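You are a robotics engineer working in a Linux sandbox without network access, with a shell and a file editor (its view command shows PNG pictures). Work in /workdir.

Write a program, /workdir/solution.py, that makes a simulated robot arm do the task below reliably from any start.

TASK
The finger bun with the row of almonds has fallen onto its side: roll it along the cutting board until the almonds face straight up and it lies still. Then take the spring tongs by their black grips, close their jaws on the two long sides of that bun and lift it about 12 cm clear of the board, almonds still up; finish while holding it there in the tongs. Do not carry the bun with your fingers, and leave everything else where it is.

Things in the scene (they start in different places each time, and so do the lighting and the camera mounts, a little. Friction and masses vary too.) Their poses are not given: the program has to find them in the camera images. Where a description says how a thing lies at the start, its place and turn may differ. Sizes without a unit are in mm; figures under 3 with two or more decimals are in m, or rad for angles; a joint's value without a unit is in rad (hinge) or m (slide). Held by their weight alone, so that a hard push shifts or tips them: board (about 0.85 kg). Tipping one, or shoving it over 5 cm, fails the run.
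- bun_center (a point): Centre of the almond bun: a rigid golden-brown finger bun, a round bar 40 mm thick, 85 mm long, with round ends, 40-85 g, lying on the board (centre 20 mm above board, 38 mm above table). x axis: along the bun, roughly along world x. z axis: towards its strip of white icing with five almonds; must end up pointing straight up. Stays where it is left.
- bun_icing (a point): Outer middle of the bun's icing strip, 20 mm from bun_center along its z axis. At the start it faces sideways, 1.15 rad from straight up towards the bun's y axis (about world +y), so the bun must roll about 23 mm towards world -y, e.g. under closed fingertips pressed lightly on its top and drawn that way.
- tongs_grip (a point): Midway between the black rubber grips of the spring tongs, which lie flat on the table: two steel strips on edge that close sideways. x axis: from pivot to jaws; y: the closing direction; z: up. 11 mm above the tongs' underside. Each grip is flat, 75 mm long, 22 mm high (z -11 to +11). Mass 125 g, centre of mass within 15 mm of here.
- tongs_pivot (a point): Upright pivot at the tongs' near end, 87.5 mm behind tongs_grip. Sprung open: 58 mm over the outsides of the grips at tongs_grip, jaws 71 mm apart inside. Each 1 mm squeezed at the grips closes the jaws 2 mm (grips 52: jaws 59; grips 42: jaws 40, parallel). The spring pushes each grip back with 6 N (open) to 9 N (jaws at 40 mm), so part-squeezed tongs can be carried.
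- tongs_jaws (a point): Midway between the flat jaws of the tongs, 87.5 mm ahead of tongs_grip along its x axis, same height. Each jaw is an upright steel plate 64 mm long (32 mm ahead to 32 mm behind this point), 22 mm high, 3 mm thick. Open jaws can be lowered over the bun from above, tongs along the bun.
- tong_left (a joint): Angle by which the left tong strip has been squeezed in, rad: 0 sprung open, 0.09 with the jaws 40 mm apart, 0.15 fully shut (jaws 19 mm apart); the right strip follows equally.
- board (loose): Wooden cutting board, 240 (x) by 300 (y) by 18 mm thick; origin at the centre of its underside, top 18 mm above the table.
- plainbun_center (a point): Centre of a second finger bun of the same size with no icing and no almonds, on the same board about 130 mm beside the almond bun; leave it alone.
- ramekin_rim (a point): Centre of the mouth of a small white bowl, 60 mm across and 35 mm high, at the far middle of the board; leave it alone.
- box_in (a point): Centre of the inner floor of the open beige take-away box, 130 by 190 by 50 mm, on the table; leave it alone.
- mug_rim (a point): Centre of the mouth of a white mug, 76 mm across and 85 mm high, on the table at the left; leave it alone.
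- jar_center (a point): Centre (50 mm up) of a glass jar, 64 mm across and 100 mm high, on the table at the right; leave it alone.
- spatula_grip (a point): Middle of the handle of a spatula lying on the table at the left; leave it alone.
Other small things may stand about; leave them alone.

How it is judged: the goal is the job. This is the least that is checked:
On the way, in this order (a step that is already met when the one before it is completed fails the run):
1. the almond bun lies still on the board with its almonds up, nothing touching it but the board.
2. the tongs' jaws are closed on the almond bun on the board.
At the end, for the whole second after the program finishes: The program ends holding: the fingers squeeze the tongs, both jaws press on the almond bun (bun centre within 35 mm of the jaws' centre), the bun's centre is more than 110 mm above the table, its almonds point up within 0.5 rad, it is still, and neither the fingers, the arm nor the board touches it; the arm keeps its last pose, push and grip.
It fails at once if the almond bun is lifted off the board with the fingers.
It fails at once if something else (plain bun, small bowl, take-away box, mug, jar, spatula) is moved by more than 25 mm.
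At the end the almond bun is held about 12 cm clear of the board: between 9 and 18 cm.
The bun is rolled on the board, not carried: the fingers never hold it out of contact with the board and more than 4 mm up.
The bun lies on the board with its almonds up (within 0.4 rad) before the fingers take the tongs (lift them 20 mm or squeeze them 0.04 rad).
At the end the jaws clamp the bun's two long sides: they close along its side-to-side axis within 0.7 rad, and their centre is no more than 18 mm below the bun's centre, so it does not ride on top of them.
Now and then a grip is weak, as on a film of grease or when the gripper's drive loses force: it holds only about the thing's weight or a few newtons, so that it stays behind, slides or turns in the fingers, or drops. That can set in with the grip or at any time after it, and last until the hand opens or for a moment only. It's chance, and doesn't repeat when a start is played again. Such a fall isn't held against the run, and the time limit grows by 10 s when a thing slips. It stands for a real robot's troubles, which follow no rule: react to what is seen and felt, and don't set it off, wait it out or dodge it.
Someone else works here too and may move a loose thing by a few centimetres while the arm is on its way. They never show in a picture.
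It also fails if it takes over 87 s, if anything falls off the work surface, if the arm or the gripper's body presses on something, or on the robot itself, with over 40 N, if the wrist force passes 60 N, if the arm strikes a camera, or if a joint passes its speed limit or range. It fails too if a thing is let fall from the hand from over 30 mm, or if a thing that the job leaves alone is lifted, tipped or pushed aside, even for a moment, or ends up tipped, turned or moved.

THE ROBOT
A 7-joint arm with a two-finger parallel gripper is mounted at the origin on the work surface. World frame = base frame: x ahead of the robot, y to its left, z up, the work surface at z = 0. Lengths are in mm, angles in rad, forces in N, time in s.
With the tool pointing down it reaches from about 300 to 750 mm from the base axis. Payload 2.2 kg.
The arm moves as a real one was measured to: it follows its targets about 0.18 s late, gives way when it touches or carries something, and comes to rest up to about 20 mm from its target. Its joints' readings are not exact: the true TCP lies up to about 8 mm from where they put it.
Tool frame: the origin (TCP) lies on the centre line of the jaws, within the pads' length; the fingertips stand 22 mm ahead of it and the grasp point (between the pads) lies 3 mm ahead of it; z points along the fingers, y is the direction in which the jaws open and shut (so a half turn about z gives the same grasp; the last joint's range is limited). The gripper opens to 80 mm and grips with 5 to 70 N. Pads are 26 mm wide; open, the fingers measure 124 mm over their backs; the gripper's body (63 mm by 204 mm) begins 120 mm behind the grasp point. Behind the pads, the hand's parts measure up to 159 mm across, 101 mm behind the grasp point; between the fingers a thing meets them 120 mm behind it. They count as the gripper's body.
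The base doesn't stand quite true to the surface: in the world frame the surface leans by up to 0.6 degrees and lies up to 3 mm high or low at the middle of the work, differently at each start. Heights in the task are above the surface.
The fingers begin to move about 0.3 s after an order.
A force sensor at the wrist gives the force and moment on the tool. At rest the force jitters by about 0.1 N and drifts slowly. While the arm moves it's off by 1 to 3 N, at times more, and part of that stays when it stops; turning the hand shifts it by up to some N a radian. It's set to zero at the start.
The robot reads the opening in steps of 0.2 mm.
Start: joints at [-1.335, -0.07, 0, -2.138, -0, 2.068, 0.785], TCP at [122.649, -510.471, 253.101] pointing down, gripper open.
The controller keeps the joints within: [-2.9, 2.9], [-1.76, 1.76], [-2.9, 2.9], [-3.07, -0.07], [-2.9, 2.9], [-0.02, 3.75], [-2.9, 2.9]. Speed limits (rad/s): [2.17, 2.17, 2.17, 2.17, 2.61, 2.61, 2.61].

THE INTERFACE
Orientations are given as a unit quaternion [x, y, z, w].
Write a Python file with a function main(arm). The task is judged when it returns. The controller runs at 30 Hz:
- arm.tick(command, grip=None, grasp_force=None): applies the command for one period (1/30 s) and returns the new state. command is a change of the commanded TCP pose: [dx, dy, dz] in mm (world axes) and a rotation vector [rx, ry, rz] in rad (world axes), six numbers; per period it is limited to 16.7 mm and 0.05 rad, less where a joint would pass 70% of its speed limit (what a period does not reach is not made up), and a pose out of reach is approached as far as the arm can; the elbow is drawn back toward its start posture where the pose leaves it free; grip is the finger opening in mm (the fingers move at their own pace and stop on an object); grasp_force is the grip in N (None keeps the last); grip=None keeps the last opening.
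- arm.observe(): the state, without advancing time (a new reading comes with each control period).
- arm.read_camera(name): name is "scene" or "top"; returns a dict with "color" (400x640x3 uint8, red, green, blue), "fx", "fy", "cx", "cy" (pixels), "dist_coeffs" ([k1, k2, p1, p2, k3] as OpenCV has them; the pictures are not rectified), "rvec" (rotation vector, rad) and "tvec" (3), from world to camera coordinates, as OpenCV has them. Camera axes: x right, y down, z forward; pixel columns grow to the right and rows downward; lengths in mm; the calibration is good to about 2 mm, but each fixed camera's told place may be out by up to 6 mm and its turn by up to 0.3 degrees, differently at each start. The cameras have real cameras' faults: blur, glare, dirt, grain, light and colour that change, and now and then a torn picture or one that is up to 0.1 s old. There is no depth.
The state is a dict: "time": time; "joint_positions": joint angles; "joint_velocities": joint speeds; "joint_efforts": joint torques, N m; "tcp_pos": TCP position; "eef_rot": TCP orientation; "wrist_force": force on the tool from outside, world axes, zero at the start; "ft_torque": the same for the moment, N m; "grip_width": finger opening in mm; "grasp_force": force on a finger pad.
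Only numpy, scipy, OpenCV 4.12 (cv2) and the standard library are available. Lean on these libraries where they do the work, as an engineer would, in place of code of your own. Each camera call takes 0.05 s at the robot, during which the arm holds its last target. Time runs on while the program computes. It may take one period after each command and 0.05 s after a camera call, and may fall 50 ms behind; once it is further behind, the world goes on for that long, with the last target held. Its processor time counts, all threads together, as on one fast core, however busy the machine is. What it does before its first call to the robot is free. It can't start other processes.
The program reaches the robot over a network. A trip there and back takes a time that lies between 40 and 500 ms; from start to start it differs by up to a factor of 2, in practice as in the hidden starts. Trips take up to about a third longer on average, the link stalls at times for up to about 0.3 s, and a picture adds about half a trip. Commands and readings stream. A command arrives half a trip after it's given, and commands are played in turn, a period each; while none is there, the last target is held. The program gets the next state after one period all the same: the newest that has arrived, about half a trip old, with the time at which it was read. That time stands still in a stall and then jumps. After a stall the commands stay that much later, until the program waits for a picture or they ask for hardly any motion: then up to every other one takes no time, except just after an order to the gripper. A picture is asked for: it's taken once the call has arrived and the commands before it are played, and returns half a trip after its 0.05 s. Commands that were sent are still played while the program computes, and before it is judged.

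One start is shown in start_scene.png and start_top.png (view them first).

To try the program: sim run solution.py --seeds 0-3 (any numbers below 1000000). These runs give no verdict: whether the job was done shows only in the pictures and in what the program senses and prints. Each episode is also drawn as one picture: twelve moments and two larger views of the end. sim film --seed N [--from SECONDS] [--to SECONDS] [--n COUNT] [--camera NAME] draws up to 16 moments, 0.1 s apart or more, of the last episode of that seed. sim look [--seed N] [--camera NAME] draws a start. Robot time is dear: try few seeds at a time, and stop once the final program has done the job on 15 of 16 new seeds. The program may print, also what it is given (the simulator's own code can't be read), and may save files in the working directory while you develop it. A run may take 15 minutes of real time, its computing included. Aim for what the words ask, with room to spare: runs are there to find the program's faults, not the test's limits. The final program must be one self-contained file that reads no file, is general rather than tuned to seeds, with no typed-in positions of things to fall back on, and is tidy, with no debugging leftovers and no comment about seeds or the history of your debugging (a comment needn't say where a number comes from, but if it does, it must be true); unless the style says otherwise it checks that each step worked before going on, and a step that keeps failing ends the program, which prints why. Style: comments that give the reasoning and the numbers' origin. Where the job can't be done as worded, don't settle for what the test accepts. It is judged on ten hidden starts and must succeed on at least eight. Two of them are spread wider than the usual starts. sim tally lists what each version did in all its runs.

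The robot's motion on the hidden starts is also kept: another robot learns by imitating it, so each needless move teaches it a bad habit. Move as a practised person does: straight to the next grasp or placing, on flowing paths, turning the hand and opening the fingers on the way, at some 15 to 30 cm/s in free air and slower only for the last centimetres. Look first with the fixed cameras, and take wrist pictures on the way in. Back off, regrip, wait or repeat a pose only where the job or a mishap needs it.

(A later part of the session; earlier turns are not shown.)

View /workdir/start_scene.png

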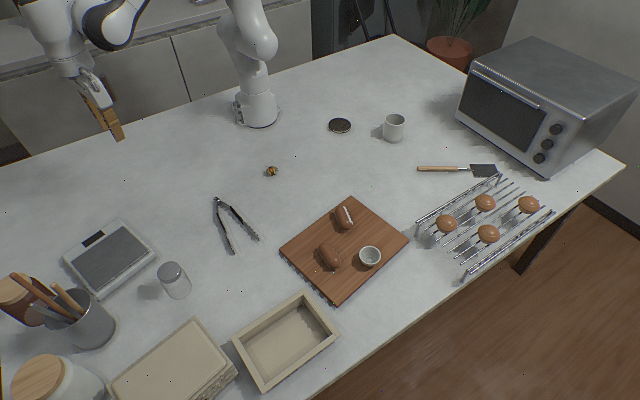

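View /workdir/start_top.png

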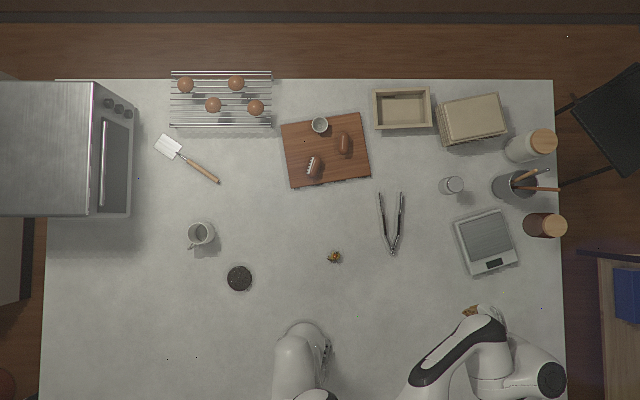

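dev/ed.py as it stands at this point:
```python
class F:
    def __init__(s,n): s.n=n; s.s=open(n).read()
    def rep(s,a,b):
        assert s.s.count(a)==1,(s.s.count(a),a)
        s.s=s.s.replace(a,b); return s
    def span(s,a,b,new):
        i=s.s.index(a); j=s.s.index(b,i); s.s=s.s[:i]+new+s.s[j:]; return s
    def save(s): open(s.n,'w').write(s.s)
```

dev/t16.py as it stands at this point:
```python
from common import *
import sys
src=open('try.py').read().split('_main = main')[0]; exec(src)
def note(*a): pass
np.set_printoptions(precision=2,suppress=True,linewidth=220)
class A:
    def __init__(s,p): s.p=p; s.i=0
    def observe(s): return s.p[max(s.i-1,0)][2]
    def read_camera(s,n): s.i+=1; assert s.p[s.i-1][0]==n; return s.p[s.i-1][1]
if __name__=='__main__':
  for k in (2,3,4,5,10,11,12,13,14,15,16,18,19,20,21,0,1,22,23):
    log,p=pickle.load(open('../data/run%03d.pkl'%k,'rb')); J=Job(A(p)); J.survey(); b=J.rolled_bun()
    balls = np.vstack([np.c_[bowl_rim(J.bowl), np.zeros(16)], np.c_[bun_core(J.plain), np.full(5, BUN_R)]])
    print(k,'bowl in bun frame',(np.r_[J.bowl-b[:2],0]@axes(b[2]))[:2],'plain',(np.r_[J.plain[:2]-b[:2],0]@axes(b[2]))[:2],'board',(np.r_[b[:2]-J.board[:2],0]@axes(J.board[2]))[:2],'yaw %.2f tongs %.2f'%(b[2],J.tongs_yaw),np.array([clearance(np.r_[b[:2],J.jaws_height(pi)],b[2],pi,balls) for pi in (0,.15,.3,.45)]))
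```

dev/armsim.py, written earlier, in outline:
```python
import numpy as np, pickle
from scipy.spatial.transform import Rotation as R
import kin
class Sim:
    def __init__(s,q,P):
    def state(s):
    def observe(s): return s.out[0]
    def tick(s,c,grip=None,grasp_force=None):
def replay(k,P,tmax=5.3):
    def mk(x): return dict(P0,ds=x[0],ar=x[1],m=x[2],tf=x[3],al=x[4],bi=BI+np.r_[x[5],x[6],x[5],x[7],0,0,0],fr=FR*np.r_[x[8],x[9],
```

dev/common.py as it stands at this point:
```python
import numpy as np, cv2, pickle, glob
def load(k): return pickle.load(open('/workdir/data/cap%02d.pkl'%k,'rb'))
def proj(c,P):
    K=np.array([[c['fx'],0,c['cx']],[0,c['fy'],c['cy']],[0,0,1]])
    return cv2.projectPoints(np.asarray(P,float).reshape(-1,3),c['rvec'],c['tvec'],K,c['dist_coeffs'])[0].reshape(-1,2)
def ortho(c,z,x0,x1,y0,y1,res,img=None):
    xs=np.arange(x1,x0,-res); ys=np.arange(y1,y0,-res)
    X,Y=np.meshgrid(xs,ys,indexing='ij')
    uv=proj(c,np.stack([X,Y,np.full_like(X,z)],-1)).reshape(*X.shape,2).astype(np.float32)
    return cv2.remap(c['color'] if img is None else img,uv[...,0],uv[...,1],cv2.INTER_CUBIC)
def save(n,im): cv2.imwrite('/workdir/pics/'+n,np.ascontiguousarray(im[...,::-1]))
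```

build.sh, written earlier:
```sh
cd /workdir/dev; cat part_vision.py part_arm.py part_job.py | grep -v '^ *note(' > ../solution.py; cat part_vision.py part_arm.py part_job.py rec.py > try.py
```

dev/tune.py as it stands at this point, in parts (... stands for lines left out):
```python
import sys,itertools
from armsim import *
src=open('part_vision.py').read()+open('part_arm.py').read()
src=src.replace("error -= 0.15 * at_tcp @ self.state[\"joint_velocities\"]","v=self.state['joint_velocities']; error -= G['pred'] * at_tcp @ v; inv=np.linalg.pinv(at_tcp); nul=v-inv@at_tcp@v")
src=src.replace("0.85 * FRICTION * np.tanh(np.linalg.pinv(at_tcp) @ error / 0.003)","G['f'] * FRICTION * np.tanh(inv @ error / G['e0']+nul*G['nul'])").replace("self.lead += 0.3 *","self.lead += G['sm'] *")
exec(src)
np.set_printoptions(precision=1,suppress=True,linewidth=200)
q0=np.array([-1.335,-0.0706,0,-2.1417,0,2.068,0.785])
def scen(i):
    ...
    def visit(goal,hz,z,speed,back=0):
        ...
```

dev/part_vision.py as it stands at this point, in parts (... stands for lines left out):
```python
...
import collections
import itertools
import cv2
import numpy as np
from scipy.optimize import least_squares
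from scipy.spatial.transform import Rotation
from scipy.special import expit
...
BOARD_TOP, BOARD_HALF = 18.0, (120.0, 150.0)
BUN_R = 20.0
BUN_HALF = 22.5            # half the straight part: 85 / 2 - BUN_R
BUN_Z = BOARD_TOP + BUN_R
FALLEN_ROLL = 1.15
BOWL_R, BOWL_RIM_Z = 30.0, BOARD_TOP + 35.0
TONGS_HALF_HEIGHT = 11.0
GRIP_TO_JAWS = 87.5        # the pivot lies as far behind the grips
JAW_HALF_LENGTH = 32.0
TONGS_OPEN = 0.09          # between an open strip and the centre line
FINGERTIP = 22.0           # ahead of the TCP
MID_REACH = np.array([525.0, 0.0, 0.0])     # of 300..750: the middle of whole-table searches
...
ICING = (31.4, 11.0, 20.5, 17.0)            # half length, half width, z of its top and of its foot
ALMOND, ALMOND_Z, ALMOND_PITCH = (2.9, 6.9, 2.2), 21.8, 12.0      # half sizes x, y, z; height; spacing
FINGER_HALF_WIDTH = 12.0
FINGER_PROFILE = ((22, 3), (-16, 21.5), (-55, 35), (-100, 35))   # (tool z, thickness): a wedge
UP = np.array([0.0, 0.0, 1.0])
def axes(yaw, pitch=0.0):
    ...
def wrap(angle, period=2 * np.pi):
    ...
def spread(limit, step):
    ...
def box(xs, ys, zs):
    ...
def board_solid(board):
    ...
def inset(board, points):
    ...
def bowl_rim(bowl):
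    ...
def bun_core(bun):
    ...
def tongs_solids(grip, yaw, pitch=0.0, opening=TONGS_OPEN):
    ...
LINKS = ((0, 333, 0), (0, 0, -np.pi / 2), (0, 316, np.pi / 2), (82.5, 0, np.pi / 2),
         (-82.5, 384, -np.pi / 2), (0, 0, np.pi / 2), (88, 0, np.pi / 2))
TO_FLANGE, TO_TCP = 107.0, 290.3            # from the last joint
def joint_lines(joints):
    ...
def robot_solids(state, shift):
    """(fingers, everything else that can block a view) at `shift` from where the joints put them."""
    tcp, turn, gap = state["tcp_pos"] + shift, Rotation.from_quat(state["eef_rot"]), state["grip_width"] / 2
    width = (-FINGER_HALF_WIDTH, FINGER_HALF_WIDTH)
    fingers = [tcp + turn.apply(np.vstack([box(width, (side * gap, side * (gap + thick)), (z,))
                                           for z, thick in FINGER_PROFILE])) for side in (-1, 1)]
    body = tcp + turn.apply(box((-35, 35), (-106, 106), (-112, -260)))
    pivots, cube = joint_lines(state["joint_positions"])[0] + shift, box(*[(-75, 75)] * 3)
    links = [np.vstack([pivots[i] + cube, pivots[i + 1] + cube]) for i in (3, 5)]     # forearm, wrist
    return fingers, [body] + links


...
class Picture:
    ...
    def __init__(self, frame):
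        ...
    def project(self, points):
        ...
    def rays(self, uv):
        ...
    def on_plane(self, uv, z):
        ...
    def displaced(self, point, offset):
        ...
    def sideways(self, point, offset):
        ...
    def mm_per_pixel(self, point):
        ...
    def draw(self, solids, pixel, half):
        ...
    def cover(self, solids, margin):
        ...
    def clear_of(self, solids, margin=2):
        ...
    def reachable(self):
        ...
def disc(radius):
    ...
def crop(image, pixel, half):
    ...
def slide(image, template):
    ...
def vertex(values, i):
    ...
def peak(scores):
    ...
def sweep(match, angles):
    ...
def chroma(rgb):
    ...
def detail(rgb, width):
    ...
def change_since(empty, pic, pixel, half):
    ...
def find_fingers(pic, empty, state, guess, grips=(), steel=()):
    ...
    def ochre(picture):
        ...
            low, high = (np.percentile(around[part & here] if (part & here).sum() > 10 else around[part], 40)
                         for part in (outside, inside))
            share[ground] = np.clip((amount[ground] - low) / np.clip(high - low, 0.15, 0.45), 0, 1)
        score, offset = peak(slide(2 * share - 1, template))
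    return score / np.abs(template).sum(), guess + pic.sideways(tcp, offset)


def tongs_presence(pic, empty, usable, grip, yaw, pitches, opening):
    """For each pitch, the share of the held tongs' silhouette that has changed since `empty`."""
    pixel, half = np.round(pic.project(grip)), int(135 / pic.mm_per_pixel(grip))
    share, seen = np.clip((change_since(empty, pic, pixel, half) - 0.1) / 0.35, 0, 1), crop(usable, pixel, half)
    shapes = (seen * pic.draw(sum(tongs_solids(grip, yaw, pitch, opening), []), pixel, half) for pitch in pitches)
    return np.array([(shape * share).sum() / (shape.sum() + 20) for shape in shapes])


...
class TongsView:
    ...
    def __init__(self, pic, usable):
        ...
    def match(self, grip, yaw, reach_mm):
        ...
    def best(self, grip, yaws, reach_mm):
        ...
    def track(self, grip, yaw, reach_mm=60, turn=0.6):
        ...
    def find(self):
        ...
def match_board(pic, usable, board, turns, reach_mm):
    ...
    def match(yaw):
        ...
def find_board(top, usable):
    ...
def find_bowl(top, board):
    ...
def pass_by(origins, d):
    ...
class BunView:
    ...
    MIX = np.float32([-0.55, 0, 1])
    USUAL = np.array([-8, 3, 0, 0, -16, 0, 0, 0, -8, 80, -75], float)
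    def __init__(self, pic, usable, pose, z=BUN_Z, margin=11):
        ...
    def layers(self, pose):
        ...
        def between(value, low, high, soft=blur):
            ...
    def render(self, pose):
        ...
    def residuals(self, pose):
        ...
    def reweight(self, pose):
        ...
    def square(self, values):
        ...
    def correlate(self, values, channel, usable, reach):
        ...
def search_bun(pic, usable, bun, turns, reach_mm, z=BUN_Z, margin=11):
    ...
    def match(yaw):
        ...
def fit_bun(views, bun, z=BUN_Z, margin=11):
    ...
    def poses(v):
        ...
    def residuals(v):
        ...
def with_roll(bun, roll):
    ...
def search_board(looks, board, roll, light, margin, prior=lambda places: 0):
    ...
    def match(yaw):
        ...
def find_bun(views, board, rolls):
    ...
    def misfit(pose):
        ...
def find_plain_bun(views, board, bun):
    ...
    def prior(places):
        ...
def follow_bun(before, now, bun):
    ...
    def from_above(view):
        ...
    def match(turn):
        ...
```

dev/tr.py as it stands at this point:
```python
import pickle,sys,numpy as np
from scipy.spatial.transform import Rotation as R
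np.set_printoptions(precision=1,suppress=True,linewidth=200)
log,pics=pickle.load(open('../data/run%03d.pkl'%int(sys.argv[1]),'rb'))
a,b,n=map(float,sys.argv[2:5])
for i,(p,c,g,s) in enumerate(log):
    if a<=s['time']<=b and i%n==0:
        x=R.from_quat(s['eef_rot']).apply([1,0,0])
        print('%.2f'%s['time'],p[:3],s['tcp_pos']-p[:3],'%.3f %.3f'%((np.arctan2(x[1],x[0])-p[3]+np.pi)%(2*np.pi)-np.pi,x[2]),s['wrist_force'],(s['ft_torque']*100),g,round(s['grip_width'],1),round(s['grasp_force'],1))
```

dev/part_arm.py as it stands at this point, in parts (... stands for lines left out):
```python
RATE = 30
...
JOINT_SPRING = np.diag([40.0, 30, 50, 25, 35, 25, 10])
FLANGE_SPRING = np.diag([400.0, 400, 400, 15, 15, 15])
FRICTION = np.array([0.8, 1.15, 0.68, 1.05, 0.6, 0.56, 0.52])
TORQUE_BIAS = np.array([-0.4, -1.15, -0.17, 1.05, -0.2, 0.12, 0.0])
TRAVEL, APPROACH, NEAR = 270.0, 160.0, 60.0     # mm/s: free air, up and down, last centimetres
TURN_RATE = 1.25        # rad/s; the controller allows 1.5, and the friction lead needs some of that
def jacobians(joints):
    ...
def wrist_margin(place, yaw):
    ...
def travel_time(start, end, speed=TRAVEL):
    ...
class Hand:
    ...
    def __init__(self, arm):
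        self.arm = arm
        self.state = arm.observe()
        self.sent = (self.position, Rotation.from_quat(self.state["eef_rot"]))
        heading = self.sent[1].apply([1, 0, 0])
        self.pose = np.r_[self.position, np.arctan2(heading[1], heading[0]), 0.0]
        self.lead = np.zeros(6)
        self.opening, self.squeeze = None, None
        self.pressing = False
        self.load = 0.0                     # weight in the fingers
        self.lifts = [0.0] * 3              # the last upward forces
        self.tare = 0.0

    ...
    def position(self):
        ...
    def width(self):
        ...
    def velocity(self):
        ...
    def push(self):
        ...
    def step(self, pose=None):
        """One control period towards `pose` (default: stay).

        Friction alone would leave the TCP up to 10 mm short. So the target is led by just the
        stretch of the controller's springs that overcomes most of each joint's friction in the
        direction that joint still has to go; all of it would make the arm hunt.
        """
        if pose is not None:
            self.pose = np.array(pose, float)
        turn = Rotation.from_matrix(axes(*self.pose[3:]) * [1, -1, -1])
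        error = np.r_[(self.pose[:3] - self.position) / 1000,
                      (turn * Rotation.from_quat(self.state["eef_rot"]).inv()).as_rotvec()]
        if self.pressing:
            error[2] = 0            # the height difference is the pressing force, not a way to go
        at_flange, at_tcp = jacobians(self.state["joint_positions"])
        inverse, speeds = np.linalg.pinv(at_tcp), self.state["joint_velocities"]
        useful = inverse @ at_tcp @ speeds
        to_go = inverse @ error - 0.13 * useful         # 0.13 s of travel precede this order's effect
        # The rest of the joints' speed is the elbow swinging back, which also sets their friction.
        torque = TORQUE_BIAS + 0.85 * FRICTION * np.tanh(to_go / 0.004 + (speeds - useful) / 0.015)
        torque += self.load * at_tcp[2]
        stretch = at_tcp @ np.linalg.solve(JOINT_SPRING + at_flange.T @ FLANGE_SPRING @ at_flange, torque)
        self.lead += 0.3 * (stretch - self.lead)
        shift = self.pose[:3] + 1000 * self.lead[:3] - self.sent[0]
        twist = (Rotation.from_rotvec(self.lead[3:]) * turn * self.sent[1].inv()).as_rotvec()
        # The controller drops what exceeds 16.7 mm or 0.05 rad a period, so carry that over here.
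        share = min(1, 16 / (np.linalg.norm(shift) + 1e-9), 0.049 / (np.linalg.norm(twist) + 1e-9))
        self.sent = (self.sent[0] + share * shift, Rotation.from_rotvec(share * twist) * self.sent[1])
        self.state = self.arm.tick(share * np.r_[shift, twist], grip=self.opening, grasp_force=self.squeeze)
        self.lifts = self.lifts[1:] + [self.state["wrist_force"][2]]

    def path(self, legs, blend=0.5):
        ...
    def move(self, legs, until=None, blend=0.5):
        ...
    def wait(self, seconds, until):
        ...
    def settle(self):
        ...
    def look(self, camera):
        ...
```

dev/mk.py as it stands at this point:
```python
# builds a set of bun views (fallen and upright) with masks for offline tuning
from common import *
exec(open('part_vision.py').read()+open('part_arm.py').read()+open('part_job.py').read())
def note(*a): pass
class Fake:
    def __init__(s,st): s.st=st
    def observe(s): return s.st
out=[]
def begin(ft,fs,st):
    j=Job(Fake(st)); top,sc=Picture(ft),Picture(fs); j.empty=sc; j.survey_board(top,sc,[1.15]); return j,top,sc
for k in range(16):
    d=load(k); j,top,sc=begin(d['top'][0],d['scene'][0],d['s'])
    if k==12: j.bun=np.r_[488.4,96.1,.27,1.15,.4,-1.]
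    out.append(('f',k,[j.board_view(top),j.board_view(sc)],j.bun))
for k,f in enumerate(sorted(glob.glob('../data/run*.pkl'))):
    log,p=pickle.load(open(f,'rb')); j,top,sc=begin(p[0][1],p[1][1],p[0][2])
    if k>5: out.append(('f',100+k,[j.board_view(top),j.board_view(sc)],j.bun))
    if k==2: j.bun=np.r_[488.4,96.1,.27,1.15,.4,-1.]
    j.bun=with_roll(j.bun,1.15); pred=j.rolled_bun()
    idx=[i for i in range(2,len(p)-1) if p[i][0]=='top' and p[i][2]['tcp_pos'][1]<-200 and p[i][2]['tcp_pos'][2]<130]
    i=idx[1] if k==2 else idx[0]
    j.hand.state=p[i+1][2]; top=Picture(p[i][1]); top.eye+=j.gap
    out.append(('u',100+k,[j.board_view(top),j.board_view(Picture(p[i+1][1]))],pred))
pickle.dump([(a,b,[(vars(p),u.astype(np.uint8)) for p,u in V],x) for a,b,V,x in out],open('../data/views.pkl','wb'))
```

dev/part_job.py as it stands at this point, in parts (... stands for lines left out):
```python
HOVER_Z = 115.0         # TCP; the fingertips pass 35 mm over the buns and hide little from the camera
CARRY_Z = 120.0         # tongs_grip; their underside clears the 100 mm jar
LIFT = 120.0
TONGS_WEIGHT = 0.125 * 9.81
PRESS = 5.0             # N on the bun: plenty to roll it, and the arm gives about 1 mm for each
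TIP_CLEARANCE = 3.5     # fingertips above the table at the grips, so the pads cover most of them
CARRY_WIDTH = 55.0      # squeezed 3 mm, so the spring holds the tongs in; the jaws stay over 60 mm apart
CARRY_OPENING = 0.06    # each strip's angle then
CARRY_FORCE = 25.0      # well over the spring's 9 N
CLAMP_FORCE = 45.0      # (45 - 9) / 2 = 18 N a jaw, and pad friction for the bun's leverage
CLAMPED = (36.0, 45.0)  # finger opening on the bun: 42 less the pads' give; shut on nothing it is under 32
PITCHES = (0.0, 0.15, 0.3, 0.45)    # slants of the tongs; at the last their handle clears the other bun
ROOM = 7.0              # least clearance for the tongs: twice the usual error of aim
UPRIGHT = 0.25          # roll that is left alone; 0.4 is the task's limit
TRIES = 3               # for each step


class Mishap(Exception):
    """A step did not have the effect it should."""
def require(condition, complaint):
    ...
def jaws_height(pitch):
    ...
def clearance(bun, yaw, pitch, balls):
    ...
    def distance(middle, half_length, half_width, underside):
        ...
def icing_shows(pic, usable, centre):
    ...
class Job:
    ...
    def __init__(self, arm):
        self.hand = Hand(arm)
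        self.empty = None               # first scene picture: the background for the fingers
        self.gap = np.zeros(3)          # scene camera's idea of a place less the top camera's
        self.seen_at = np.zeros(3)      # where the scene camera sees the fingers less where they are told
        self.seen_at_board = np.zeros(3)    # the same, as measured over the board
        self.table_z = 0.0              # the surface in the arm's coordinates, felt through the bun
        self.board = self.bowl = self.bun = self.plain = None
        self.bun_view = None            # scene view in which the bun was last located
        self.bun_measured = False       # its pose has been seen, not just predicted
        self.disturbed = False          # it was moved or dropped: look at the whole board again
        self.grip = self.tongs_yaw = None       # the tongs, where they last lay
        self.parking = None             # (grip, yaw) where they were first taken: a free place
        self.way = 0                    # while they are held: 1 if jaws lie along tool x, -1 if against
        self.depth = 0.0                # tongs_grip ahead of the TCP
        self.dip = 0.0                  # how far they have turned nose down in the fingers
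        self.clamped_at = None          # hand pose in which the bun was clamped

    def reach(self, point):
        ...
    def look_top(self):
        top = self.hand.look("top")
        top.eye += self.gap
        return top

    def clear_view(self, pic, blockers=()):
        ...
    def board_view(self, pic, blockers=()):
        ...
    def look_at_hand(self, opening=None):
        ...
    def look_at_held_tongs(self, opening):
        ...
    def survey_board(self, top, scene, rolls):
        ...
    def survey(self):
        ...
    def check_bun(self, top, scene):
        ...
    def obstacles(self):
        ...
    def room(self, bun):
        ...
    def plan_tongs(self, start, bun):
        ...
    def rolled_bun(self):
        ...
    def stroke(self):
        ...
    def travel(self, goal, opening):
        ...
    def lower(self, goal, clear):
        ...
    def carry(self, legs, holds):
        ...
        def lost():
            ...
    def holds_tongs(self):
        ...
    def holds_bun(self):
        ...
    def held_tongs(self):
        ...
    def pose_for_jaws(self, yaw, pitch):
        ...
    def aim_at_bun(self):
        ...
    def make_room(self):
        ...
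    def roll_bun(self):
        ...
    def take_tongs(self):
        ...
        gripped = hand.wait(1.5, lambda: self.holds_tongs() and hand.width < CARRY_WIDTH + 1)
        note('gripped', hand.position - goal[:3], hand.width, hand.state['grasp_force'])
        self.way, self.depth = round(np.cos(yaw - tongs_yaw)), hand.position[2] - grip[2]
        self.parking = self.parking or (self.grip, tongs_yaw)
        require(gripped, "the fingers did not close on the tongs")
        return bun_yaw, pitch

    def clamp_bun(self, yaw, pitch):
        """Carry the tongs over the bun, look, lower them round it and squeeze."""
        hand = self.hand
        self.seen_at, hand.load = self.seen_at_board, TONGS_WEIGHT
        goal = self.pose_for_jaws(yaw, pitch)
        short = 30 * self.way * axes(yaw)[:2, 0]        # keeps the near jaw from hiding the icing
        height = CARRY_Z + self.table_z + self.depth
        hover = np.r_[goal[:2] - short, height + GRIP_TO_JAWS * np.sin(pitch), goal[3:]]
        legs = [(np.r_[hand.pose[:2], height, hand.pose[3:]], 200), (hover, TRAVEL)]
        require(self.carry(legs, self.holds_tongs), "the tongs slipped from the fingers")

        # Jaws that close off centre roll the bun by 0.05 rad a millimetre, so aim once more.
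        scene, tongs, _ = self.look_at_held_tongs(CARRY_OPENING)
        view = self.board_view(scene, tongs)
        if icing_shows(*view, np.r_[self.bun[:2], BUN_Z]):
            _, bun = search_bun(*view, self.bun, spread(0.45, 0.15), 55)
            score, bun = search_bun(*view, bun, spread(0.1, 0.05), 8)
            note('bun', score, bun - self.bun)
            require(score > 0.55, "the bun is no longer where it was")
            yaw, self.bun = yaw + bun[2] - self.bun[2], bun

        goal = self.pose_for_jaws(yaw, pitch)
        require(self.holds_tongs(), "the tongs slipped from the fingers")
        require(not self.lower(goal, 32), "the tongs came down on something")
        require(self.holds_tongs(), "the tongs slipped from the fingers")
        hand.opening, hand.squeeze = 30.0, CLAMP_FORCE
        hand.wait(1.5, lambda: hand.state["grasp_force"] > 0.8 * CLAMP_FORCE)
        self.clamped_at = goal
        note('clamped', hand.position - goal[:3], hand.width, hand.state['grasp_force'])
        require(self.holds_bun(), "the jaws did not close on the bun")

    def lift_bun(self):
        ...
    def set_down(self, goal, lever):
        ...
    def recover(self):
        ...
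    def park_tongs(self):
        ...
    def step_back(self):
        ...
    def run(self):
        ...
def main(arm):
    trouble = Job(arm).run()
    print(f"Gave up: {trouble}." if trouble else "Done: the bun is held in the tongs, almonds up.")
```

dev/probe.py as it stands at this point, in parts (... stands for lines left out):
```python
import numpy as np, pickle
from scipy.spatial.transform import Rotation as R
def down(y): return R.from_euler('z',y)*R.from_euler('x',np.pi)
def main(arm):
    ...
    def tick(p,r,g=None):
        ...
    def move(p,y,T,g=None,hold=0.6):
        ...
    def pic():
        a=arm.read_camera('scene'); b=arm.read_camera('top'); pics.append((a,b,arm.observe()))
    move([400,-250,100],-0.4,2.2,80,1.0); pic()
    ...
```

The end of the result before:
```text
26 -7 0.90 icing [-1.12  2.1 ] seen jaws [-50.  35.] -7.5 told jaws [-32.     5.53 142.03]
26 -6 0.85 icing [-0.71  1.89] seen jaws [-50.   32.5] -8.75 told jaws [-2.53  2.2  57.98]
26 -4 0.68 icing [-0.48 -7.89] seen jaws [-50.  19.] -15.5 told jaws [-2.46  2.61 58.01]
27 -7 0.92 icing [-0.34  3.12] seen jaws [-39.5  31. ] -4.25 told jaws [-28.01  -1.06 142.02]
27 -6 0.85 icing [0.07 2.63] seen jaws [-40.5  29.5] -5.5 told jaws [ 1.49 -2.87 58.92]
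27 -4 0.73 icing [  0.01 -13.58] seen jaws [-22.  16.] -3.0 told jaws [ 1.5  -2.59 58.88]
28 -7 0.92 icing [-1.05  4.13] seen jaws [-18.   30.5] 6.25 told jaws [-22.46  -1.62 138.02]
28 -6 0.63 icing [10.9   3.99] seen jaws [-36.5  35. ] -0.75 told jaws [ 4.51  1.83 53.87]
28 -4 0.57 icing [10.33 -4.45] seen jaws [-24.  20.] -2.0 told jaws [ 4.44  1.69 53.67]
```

```bash
cd /workdir/dev; python3 - <<'E'
from ed import F
f=F('part_vision.py')
f.rep('''def tongs_presence(''','''def find_jaws(pic, before, usable, jaws, aside):
    """(score, mm along `aside`) at which the top camera sees the `jaws` (two solids): thin lines
    that were not there `before`. Thinness rules out shadows and the hand."""
    middle = np.vstack(jaws).mean(0)
    pixel, half = np.round(pic.project(middle)), int(65 / pic.mm_per_pixel(middle))
    seen = crop(usable, pixel, half)
    change = cv2.morphologyEx(np.minimum(change_since(before, pic, pixel, half), 0.8), cv2.MORPH_TOPHAT, disc(2))
    shifts = spread(14, 1.0)
    # Both jaws must show, so the weaker one counts as much as the stronger.
    shapes = [[seen * pic.draw([jaw + shift * aside], pixel, half) for shift in shifts] for jaw in jaws]
    scores = np.sqrt(np.prod([[(shape * change).sum() / (shape.sum() + 5) for shape in row] for row in shapes], axis=0))
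    best = scores.argmax()
    return scores[best] - np.median(scores), np.interp(vertex(scores, best), range(len(shifts)), shifts)


def tongs_presence(''').save()
E
sh build.sh; cat > t26.py <<'E'
from t16 import *
import time
ims=[]
for k,b,tz,seen in ((26,[498.82,71.09,.27,0,0,-.7],2.64,[ 2.79,-2.45,-3.07]),(27,[504.3,117.76,.26,-.05,-.9,0],2.75,[0.41,-0.47,-0.5]),(28,[532.25,193.55,.33,-.03,-.6,-.1],2.63,[-2.16,-5.85,-1.37])):
    b=np.array(b); log,p=pickle.load(open('../data/run%03d.pkl'%k,'rb')); J=Job(A(p)); J.survey(); F=axes(b[2]); J.table_z=tz; J.seen_at=np.array(seen)
    pic=Picture(p[-7][1]); pic.eye+=J.gap; st=J.hand.state=p[-7][2]; Rm=Rotation.from_quat(st['eef_rot']).as_matrix(); yaw=np.arctan2(Rm[1,0],Rm[0,0])
    P=np.r_[b[:2],38]; off=P-J.reach(P); sol=tongs_solids(st['tcp_pos']+Rm[:,2]*14.5+off,yaw,0,.06)[1][-2:]
    us=J.clear_view(pic)
    for bi in (0,3):
        t=time.time(); s,d=find_jaws(pic,Picture(p[bi][1]),us,sol,F[:,1]); t=time.time()-t
        v=J.board_view(pic,[x+d*F[:,1] for x in sol]); s2,q=search_bun(*v,b,spread(.1,.05),10)
        print(k,'%.2f jaws %.1f | %.2f bun %.1f -> correction %.1f'%(s,d,s2,(q-b)[:2]@F[:2,1],(q-b)[:2]@F[:2,1]-d),'%.3f'%t)
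    pix=np.round(pic.project(P)); im=np.uint8(cv2.resize(crop(pic.rgb,pix,35)*(.5+.5*crop(us,pix,35)[...,None]),None,fx=6,fy=6,interpolation=cv2.INTER_CUBIC).clip(0,255))
    ch=cv2.morphologyEx(np.minimum(change_since(Picture(p[3][1]), pic, pix, 35), 0.8), cv2.MORPH_TOPHAT, disc(2)); ch=np.dstack([np.uint8(cv2.resize(ch*400,None,fx=6,fy=6,interpolation=cv2.INTER_CUBIC).clip(0,255))]*3)
    for x in sol: cv2.polylines(im,[cv2.convexHull(np.int32((pic.project(x+d*F[:,1])-pix+35.5)*6))],True,(0,255,0))
    ims.append(np.vstack([im,ch]))
save('a.png',np.hstack(ims))
E
python3 t26.py
cat > tune2.py <<'E'
import sys
from armsim import *
src=open('part_vision.py').read()+open('part_arm.py').read()
src=src.replace("        error = np.r_[(self.pose[:3] - self.position) / 1000,","""        miss=(self.pose[:3]-self.position)*[1,1,0]; self.trim=getattr(self,'trim',np.zeros(3))
        if np.linalg.norm(miss)<G['gate'] and np.linalg.norm(self.velocity[:2])<G['v']: self.trim=np.clip(self.trim+G['k']*miss/RATE,-2.5,2.5)
        elif np.linalg.norm(miss)>G['reset']: self.trim*=.9
        error = np.r_[(self.pose[:3] + self.trim - self.position) / 1000,""").replace("shift = self.pose[:3] + 1000","shift = self.pose[:3] + self.trim + 1000")
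exec(src)
np.set_printoptions(precision=1,suppress=True,linewidth=200)
q0=np.array([-1.335,-0.0706,0,-2.1417,0,2.068,0.785])
t=open('tune.py').read(); exec(t[t.index('def scen'):t.index('C=eval')].replace('bi=BI+','bi=BI+np.array([.2,0,.1,0,0,0,0])+'))
for c in eval(sys.argv[1]):
    G=dict(zip(('k','gate','v','reset'),c)); r=[scen(i) for i in range(6)]; E=np.array([x[0] for x in r])
    print(c,'roll xy',np.sqrt((E[:,0,0,:2]**2).mean(0)),'tongs',np.sqrt((E[:,1,1:]**2).mean((0,1))),'clamp late',np.sqrt((E[:,2,1:]**2).mean((0,1))),'mean',E[:,2,1:].mean((0,1)),flush=True)
E
for c in "[(0,4,10,10)]" "[(1.5,4,10,10)]" "[(3,4,10,10)]" "[(2,4,15,100)]"; do OMP_NUM_THREADS=1 python3 tune2.py "$c" & done; wait
```

View /workdir/pics/a.png

```text
26 0.14 jaws -3.7 | 0.78 bun 2.2 -> correction 5.9 0.004
26 0.14 jaws -2.9 | 0.78 bun 2.2 -> correction 5.1 0.004
27 0.16 jaws -4.1 | 0.89 bun 3.2 -> correction 7.4 0.004
27 0.16 jaws -4.1 | 0.89 bun 3.2 -> correction 7.3 0.004
28 0.02 jaws -14.0 | 0.77 bun 4.4 -> correction 18.4 0.004
28 0.01 jaws -14.0 | 0.77 bun 4.4 -> correction 18.4 0.004
(3, 4, 10, 10) roll xy [1.6 1. ] tongs [1.2 0.9 0.7] clamp late [0.9 0.4 0.6] mean [-0.7 -0.3  0.5]
(0, 4, 10, 10) roll xy [0.6 0.7] tongs [1.5 0.6 0.5] clamp late [0.9 1.  0.6] mean [-0.8 -0.9  0.5]
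(1.5, 4, 10, 10) roll xy [1.3 0.5] tongs [1.1 0.7 0.6] clamp late [0.9 0.7 0.6] mean [-0.8 -0.6  0.4]
(2, 4, 15, 100) roll xy [1.5 0.6] tongs [1.2 0.9 0.6] clamp late [0.9 0.3 0.6] mean [-0.5 -0.3  0.5]
```

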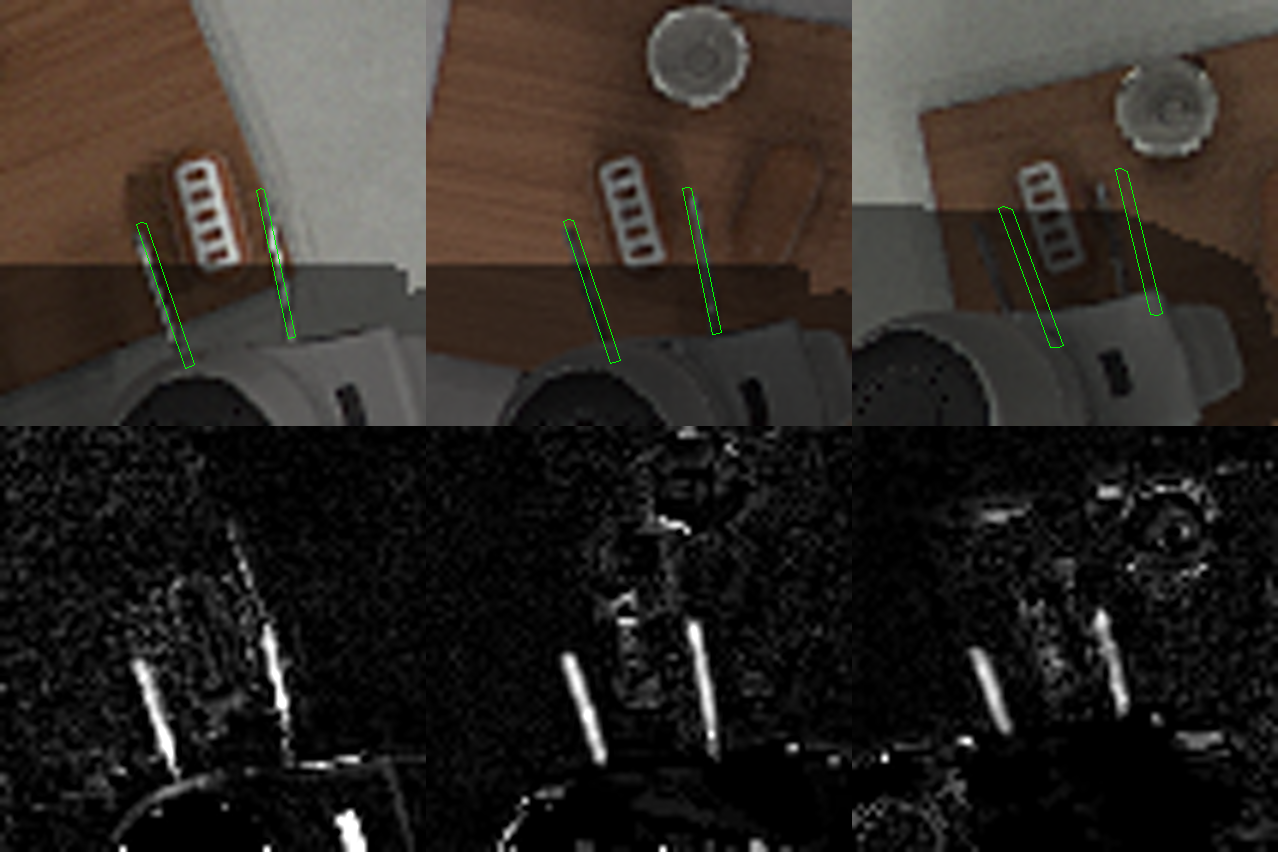

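```bash
cd /workdir/dev; python3 - <<'E'
from ed import F
f=F('part_vision.py')
f.span("def find_jaws(","def tongs_presence",'''def find_jaws(pic, before, jaws, aside):
    """(score, mm along `aside`) at which the top camera sees the two `jaws`: thin lines that were
    not there `before`. Keeping only what is thin rules out shadows and the hand."""
    middle, shifts = np.vstack(jaws).mean(0), spread(14, 1.0)
    pixel, half = np.round(pic.project(middle)), int(65 / pic.mm_per_pixel(middle))
    lines = cv2.morphologyEx(np.minimum(change_since(before, pic, pixel, half), 0.8), cv2.MORPH_TOPHAT, disc(2))
    left, right = ([np.average(lines, weights=pic.draw([jaw + shift * aside], pixel, half)) for shift in shifts]
                   for jaw in jaws)
    scores = np.sqrt(np.multiply(left, right))          # both jaws must show
    best = scores.argmax()
    return scores[best] - np.median(scores), np.interp(vertex(scores, best), range(len(shifts)), shifts)


''')
f.rep('''    pivots, cube = joint_lines(state["joint_positions"])[0] + shift, box(*[(-75, 75)] * 3)
    links = [np.vstack([pivots[i] + cube, pivots[i + 1] + cube]) for i in (3, 5)]     # forearm, wrist
''','''    pivots, cube = joint_lines(state["joint_positions"])[0] + shift, box(*[(-1, 1)] * 3)
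    links = [np.vstack([pivots[i] + size * cube, pivots[i + 1] + size * cube])
             for i, size in ((3, 75), (5, 55))]         # forearm, wrist
''')
f.save()
f=F('part_arm.py')
f.rep("        self.lead = np.zeros(6)\n","        self.lead, self.trim = np.zeros(6), np.zeros(3)\n")
f.rep("""all of it would make the arm hunt.
""","""all of it would make the arm hunt. The 1 to 2 mm
        that still remain sideways are trimmed out whenever the hand has all but arrived.
""")
f.rep("""        error = np.r_[(self.pose[:3] - self.position) / 1000,""","""        miss = (self.pose[:3] - self.position) * [1, 1, 0]
        if np.linalg.norm(miss) < 4 and np.linalg.norm(self.velocity[:2]) < 15:
            self.trim = np.clip(self.trim + 2 * miss / RATE, -2.5, 2.5)
        place = self.pose[:3] + self.trim
        error = np.r_[(place - self.position) / 1000,""")
f.rep("shift = self.pose[:3] + 1000","shift = place + 1000")
f.save()
f=F('part_job.py')
f.rep("CARRY_OPENING = 0.06    # each strip's angle then","CARRY_OPENING = 0.068   # each strip's angle then, as the cameras see it")
f.rep("        self.gap = np.zeros(3) ","        self.top = None                 # latest top picture: the background for the jaws\n        self.gap = np.zeros(3) ")
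f.rep('''        top = self.hand.look("top")
        top.eye += self.gap
        return top
''','''        self.top = self.hand.look("top")
        self.top.eye += self.gap
        return self.top
''')
f.rep('''    def clamp_bun(self''','''    def aim_jaws(self):
        """How far to the side of the bun's centre, as the scene camera has it, the jaws should close.

        Jaws that close off centre roll the bun by 0.05 rad a millimetre. To the scene camera an
        error in height looks like one sideways; to the top camera it hardly does, so that one
        decides unless the wrist is in its way. The roll still left is taken out by the same effect.
        """
        before, top = self.top, self.look_top()
        centre, aside = np.r_[self.bun[:2], BUN_Z], axes(self.bun[2])[:, 1]
        grip, yaw, pitch = self.held_tongs()
        jaws = tongs_solids(grip + centre - self.reach(centre), yaw, pitch, CARRY_OPENING)[1][-2:]
        shown, shift = find_jaws(top, before, jaws, aside)
        view = self.board_view(top, [jaw + shift * aside for jaw in jaws])
        score, bun = search_bun(*view, self.bun, np.zeros(1), 10)
        error = (bun - self.bun)[:2] @ aside[:2] - shift
        ray = centre - self.empty.eye
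        note('aim', shown, shift, score, error, 'ray', ray @ aside / -ray[2], 'table', self.table_z)
        if shown < 0.08 or score < 0.6 or abs(error) > 11:
            error = SCENE_HEIGHT_ERROR * (ray @ aside) / -ray[2]
        return (error - np.clip(BUN_R * self.bun[3], -3, 3)) * aside

    def clamp_bun(self''')
f.rep("ROOM = 7.0 ","SCENE_HEIGHT_ERROR = 4.0    # the usual one; found by comparing the two cameras' aims\nROOM = 7.0 ")
f.rep("        # Jaws that close off centre roll the bun by 0.05 rad a millimetre, so aim once more.\n","")
f.rep("""        goal = self.pose_for_jaws(yaw, pitch)
        require(self.holds_tongs()""","""        goal = self.pose_for_jaws(yaw, pitch) + np.r_[self.aim_jaws(), 0, 0]
        require(self.holds_tongs()""")
f.save()
F('t26.py').rep("Picture(p[bi][1]),us,sol","Picture(p[bi][1]),sol").rep("0,.06)","0,.068)").save()
E
sh build.sh; python3 t26.py; python3 -c "
from t16 import *
print(Picture(load(0)['top'][0]).eye,Picture(load(0)['scene'][0]).eye)"
cat > mkexp.py <<'E'
s=open('try.py').read()
a="        hand.opening, hand.squeeze = 30.0, CLAMP_FORCE\n"
a="        self.clamped_at = goal\n"
s=s.replace(a,a+"        self.dbg=self.bun.copy()\n")
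a="    trouble = Job(arm).run()\n"
s=s.replace(a,a+"    arm.read_camera('top')\n")
open('exp.py','w').write(s)
E
python3 mkexp.py; cd ..; sim run dev/exp.py --seeds 62,39,69,14
```

```text
26 0.21 jaws -2.3 | 0.78 bun 2.2 -> correction 4.5 0.005
26 0.24 jaws -2.2 | 0.78 bun 2.2 -> correction 4.4 0.005
27 0.24 jaws -3.8 | 0.88 bun 3.2 -> correction 7.1 0.005
27 0.23 jaws -3.8 | 0.88 bun 3.2 -> correction 7.1 0.004
28 0.10 jaws 2.1 | 0.88 bun 4.3 -> correction 2.2 0.004
28 0.13 jaws 1.9 | 0.88 bun 4.3 -> correction 2.4 0.004
[ 459.92  -60.6  1319.2 ] [1135.61 -461.27  911.03]
seed 62: ran (28.11 s, 0.96 s of it while the program computed)
  peaks (forces smoothed over 0.04 s; joint_speed as a share of its limit): {'wrist_N': 5.68, 'joint_speed': 0.47}; upsets: ['tongs was moved 25 mm at 2.7 s']
  printed:
    0.0 survey 0.69 [501.43 120.32   0.25   1.18  -0.86  -0.06] [508.48  34.95  -0.49] [12.41  1.33  0.  ]
    0.0 tongs 0.84 [ 480.3  -294.98   11.  ] 0.70
    0.0 room -3.57 16.80
    4.9 fingers 0.94 [-0.19 -2.4  -0.99]
    4.9 follow 0.87 [ 0.52  0.07 -0.01  0.    0.    0.  ]
    7.0 guided [ 0.82 -0.87 -0.33] 38.46
    8.4 slid [-5.58 22.19 -1.18] [-5.53 22.33  0.  ]
    11.7 touch [-0.62 -0.11  2.67]
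    13.3 rolled [ 2.22  0.28 -0.43]
    16.1 fingers 0.82 [0.47 3.   1.08]
    16.1 check 0.93 [ 3.22 -1.89  0.02  0.    0.    0.  ]
    16.1 fit [ 2.73  0.11  0.01 -0.06 -0.19  0.06]
    16.1 tongs 0.86 [-25.03  -1.14   0.  ] -0.00
    16.1 plan 0.70 0.25 0.00
    18.9 gripped [0.96 0.98 2.12] 55.58 5.73
    21.7 fingers 0.83 [-0.02 -1.07 -0.49]
    21.7 dip 0.00 0.72 0.72
    21.7 bun 0.96 [ 0.05 -0.46  0.01  0.    0.    0.  ]
    21.7 aim 0.25 -1.60 0.89 4.78 ray 0.83 table 2.67
    24.5 clamped [0.62 0.55 0.64] 39.41 44.95
    26.2 fingers 0.75 [ 0.23 -1.03 -0.65]
    26.2 dip 0.00 0.79 0.79
    26.2 lifted [0.56 0.82 0.6 ] roll was -0.06
    Done: the bun is held in the tongs, almonds up.
    run 32
seed 39: ran (22.47 s, 0.94 s of it while the program computed)
  peaks (forces smoothed over 0.04 s; joint_speed as a share of its limit): {'wrist_N': 4.87, 'joint_speed': 0.67}
  printed:
    0.0 survey 0.62 [657.7   82.67  -0.57   1.17   0.31  -0.81] [629.78 -67.44  -0.01] [4.17 5.83 0.  ]
    0.0 tongs 0.85 [ 585.17 -317.59   11.  ] 1.47
    0.0 room 30.56 31.94
    5.0 fingers 0.00 [0. 0. 0.]
    5.0 follow 0.89 [0.42 0.08 0.   0.   0.   0.  ]
    6.0 touch [0.38 0.86 5.32]
    7.8 rolled [1.54 0.17 0.91]
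    10.5 fingers 0.91 [2.68 6.17 1.34]
    10.5 check 0.90 [ 4.36 -0.79  0.01  0.    0.    0.  ]
    10.5 fit [ 3.58 -0.73  0.    0.03  0.04  0.08]
    10.5 tongs 0.92 [ 3.8   0.26 -0.  ] 0.00
    10.5 plan 1.47 -0.57 0.00
    12.9 gripped [ 0.7  -0.33  0.01] 55.42 5.90
    16.0 fingers 0.86 [ 4.82  0.56 -3.27]
    16.0 dip 0.00 0.67 0.67
    16.0 bun 0.92 [ 0.02 -0.58  0.01  0.    0.    0.  ]
    16.0 aim 0.10 -1.51 0.80 2.36 ray 0.21 table 5.32
    18.9 clamped [ 0.52  1.17 -0.96] 39.41 44.81
    20.6 fingers 0.84 [ 4.58  0.53 -3.11]
    20.6 dip 0.10 0.67 0.64
    20.6 lifted [0.74 0.9  0.86] roll was 0.03
    Done: the bun is held in the tongs, almonds up.
    run 30
seed 69: ran (22.69 s, 1.06 s of it while the program computed)
  peaks (forces smoothed over 0.04 s; joint_speed as a share of its limit): {'wrist_N': 5.48, 'joint_speed': 0.61}; upsets: ['tongs was moved 24 mm at 2.9 s']
  printed:
    0.0 survey 0.48 [651.    -7.55   0.36   1.22   0.36  -1.09] [584.96 162.12   0.47] [-6.95  7.44  0.  ]
    0.0 tongs 0.75 [ 466.74 -231.14   11.  ] -2.54
    0.0 room 12.42 35.42
    5.0 fingers 0.67 [-7.58 -2.25  4.44]
    5.0 follow 0.98 [-0.    0.05 -0.01  0.    0.    0.  ]
    6.4 touch [-0.62 -1.35  2.74]
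    8.0 rolled [-0.38  0.64  0.59]
    10.2 fingers 0.91 [-5.02  3.42  5.64]
    10.2 check 0.92 [ 2.44 -3.07  0.02  0.    0.    0.  ]
    10.2 fit [ 2.19 -2.15  0.01 -0.04 -0.07  0.03]
    10.2 tongs 0.90 [28.8   1.22  0.  ] 0.04
    10.2 plan 0.64 3.51 0.00
    13.2 gripped [ 0.09 -0.84 -0.  ] 55.73 5.67
    16.8 fingers 0.90 [-5.78  0.03  4.34]
    16.8 dip 0.00 0.79 0.79
    16.8 bun 0.95 [-0.08 -0.24  0.01  0.    0.    0.  ]
    16.8 aim 0.06 1.31 0.02 -6.90 ray 0.68 table 2.74
    19.4 clamped [ 0.1   0.47 -1.47] 39.41 45.05
    20.9 fingers 0.91 [-5.15 -0.43  3.62]
    20.9 dip 0.10 0.82 0.79
    20.9 lifted [0.82 0.89 0.9 ] roll was -0.04
    Done: the bun is held in the tongs, almonds up.
    run 29
seed 14: ran (21.62 s, 1.0 s of it while the program computed)
  peaks (forces smoothed over 0.04 s; joint_speed as a share of its limit): {'wrist_N': 5.26, 'joint_speed': 0.66}
  printed:
    0.0 survey 0.71 [494.65  51.93   0.45   1.22   0.8   -0.65] [564.04 -66.38  -0.04] [0.43 0.2  0.  ]
    0.0 tongs 0.78 [ 522.77 -323.43   11.  ] 0.73
    0.0 room 49.54 68.14
    4.5 fingers 0.94 [-3.45  0.31  2.6 ]
    4.5 follow 0.89 [ 0.07 -0.17  0.    0.    0.    0.  ]
    6.0 touch [ 0.4 -0.1  1.3]
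    7.5 rolled [0.14 0.3  0.42]
    10.2 fingers 0.93 [0.05 6.54 3.35]
    10.2 check 0.86 [ 3.37 -1.79  0.02  0.    0.    0.  ]
    10.2 fit [ 3.51 -2.1   0.01 -0.1   0.48 -0.08]
    10.2 tongs 0.90 [-1.23 -1.98  0.  ] -0.01
    10.2 plan 0.73 0.46 0.00
    12.7 gripped [ 0.58 -0.07  1.32] 55.89 5.92
    15.4 fingers 0.93 [-3.48  2.91  3.97]
    15.4 dip 0.00 0.78 0.78
    15.4 bun 0.92 [ 0.62 -0.69  0.01  0.    0.    0.  ]
    15.4 aim 0.26 -0.10 0.88 3.30 ray 0.85 table 1.30
    18.1 clamped [ 0.29 -0.27  0.46] 39.41 44.94
    19.7 fingers 0.92 [-3.26  3.11  3.92]
    19.7 dip 0.00 0.79 0.79
    19.7 lifted [0.74 0.82 0.77] roll was -0.10
    Done: the bun is held in the tongs, almonds up.
    run 31
seed 14 drawn, picture: /workdir/pics/film_71_14.png
seed 39 drawn, picture: /workdir/pics/film_71_39.png
seed 62 drawn, picture: /workdir/pics/film_71_62.png
seed 69 drawn, picture: /workdir/pics/film_71_69.png
4 run
```

```bash
cd /workdir/dev; cat > show4.py <<'E'
from common import *
import sys
from scipy.spatial.transform import Rotation as R
ims=[]
for k in sys.argv[1:]:
    log,pics=pickle.load(open('../data/run%03d.pkl'%int(k),'rb'))
    tp=[p for p in pics if p[0]=='top']; sc=[p for p in pics if p[0]=='scene']
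    for (n,c,s),dz in ((sc[1],-20),(tp[-2],-55),(sc[-1],-5),(tp[-1],-5)):
        x=R.from_quat(s['eef_rot']).apply([1,0,0]); x*=np.sign(x[0])*(dz!=-20)
        p=proj(c,s['tcp_pos']+x*87+[0,0,dz])[0]
        im=cv2.resize(cv2.getRectSubPix(c['color'],(66,66),tuple(np.round(p)+.5)),(396,396),interpolation=cv2.INTER_CUBIC)
        ims.append(np.uint8(np.clip(im*(230/np.percentile(im,99)),0,255)))
        cv2.putText(ims[-1],'%s %.1f'%(k,s['time']),(5,20),0,.7,(255,255,0),2)
save('a.png',np.vstack([np.hstack(ims[i:i+4]) for i in range(0,len(ims),4)]))
E
python3 show4.py 29 30 31 32
```

View /workdir/pics/a.png

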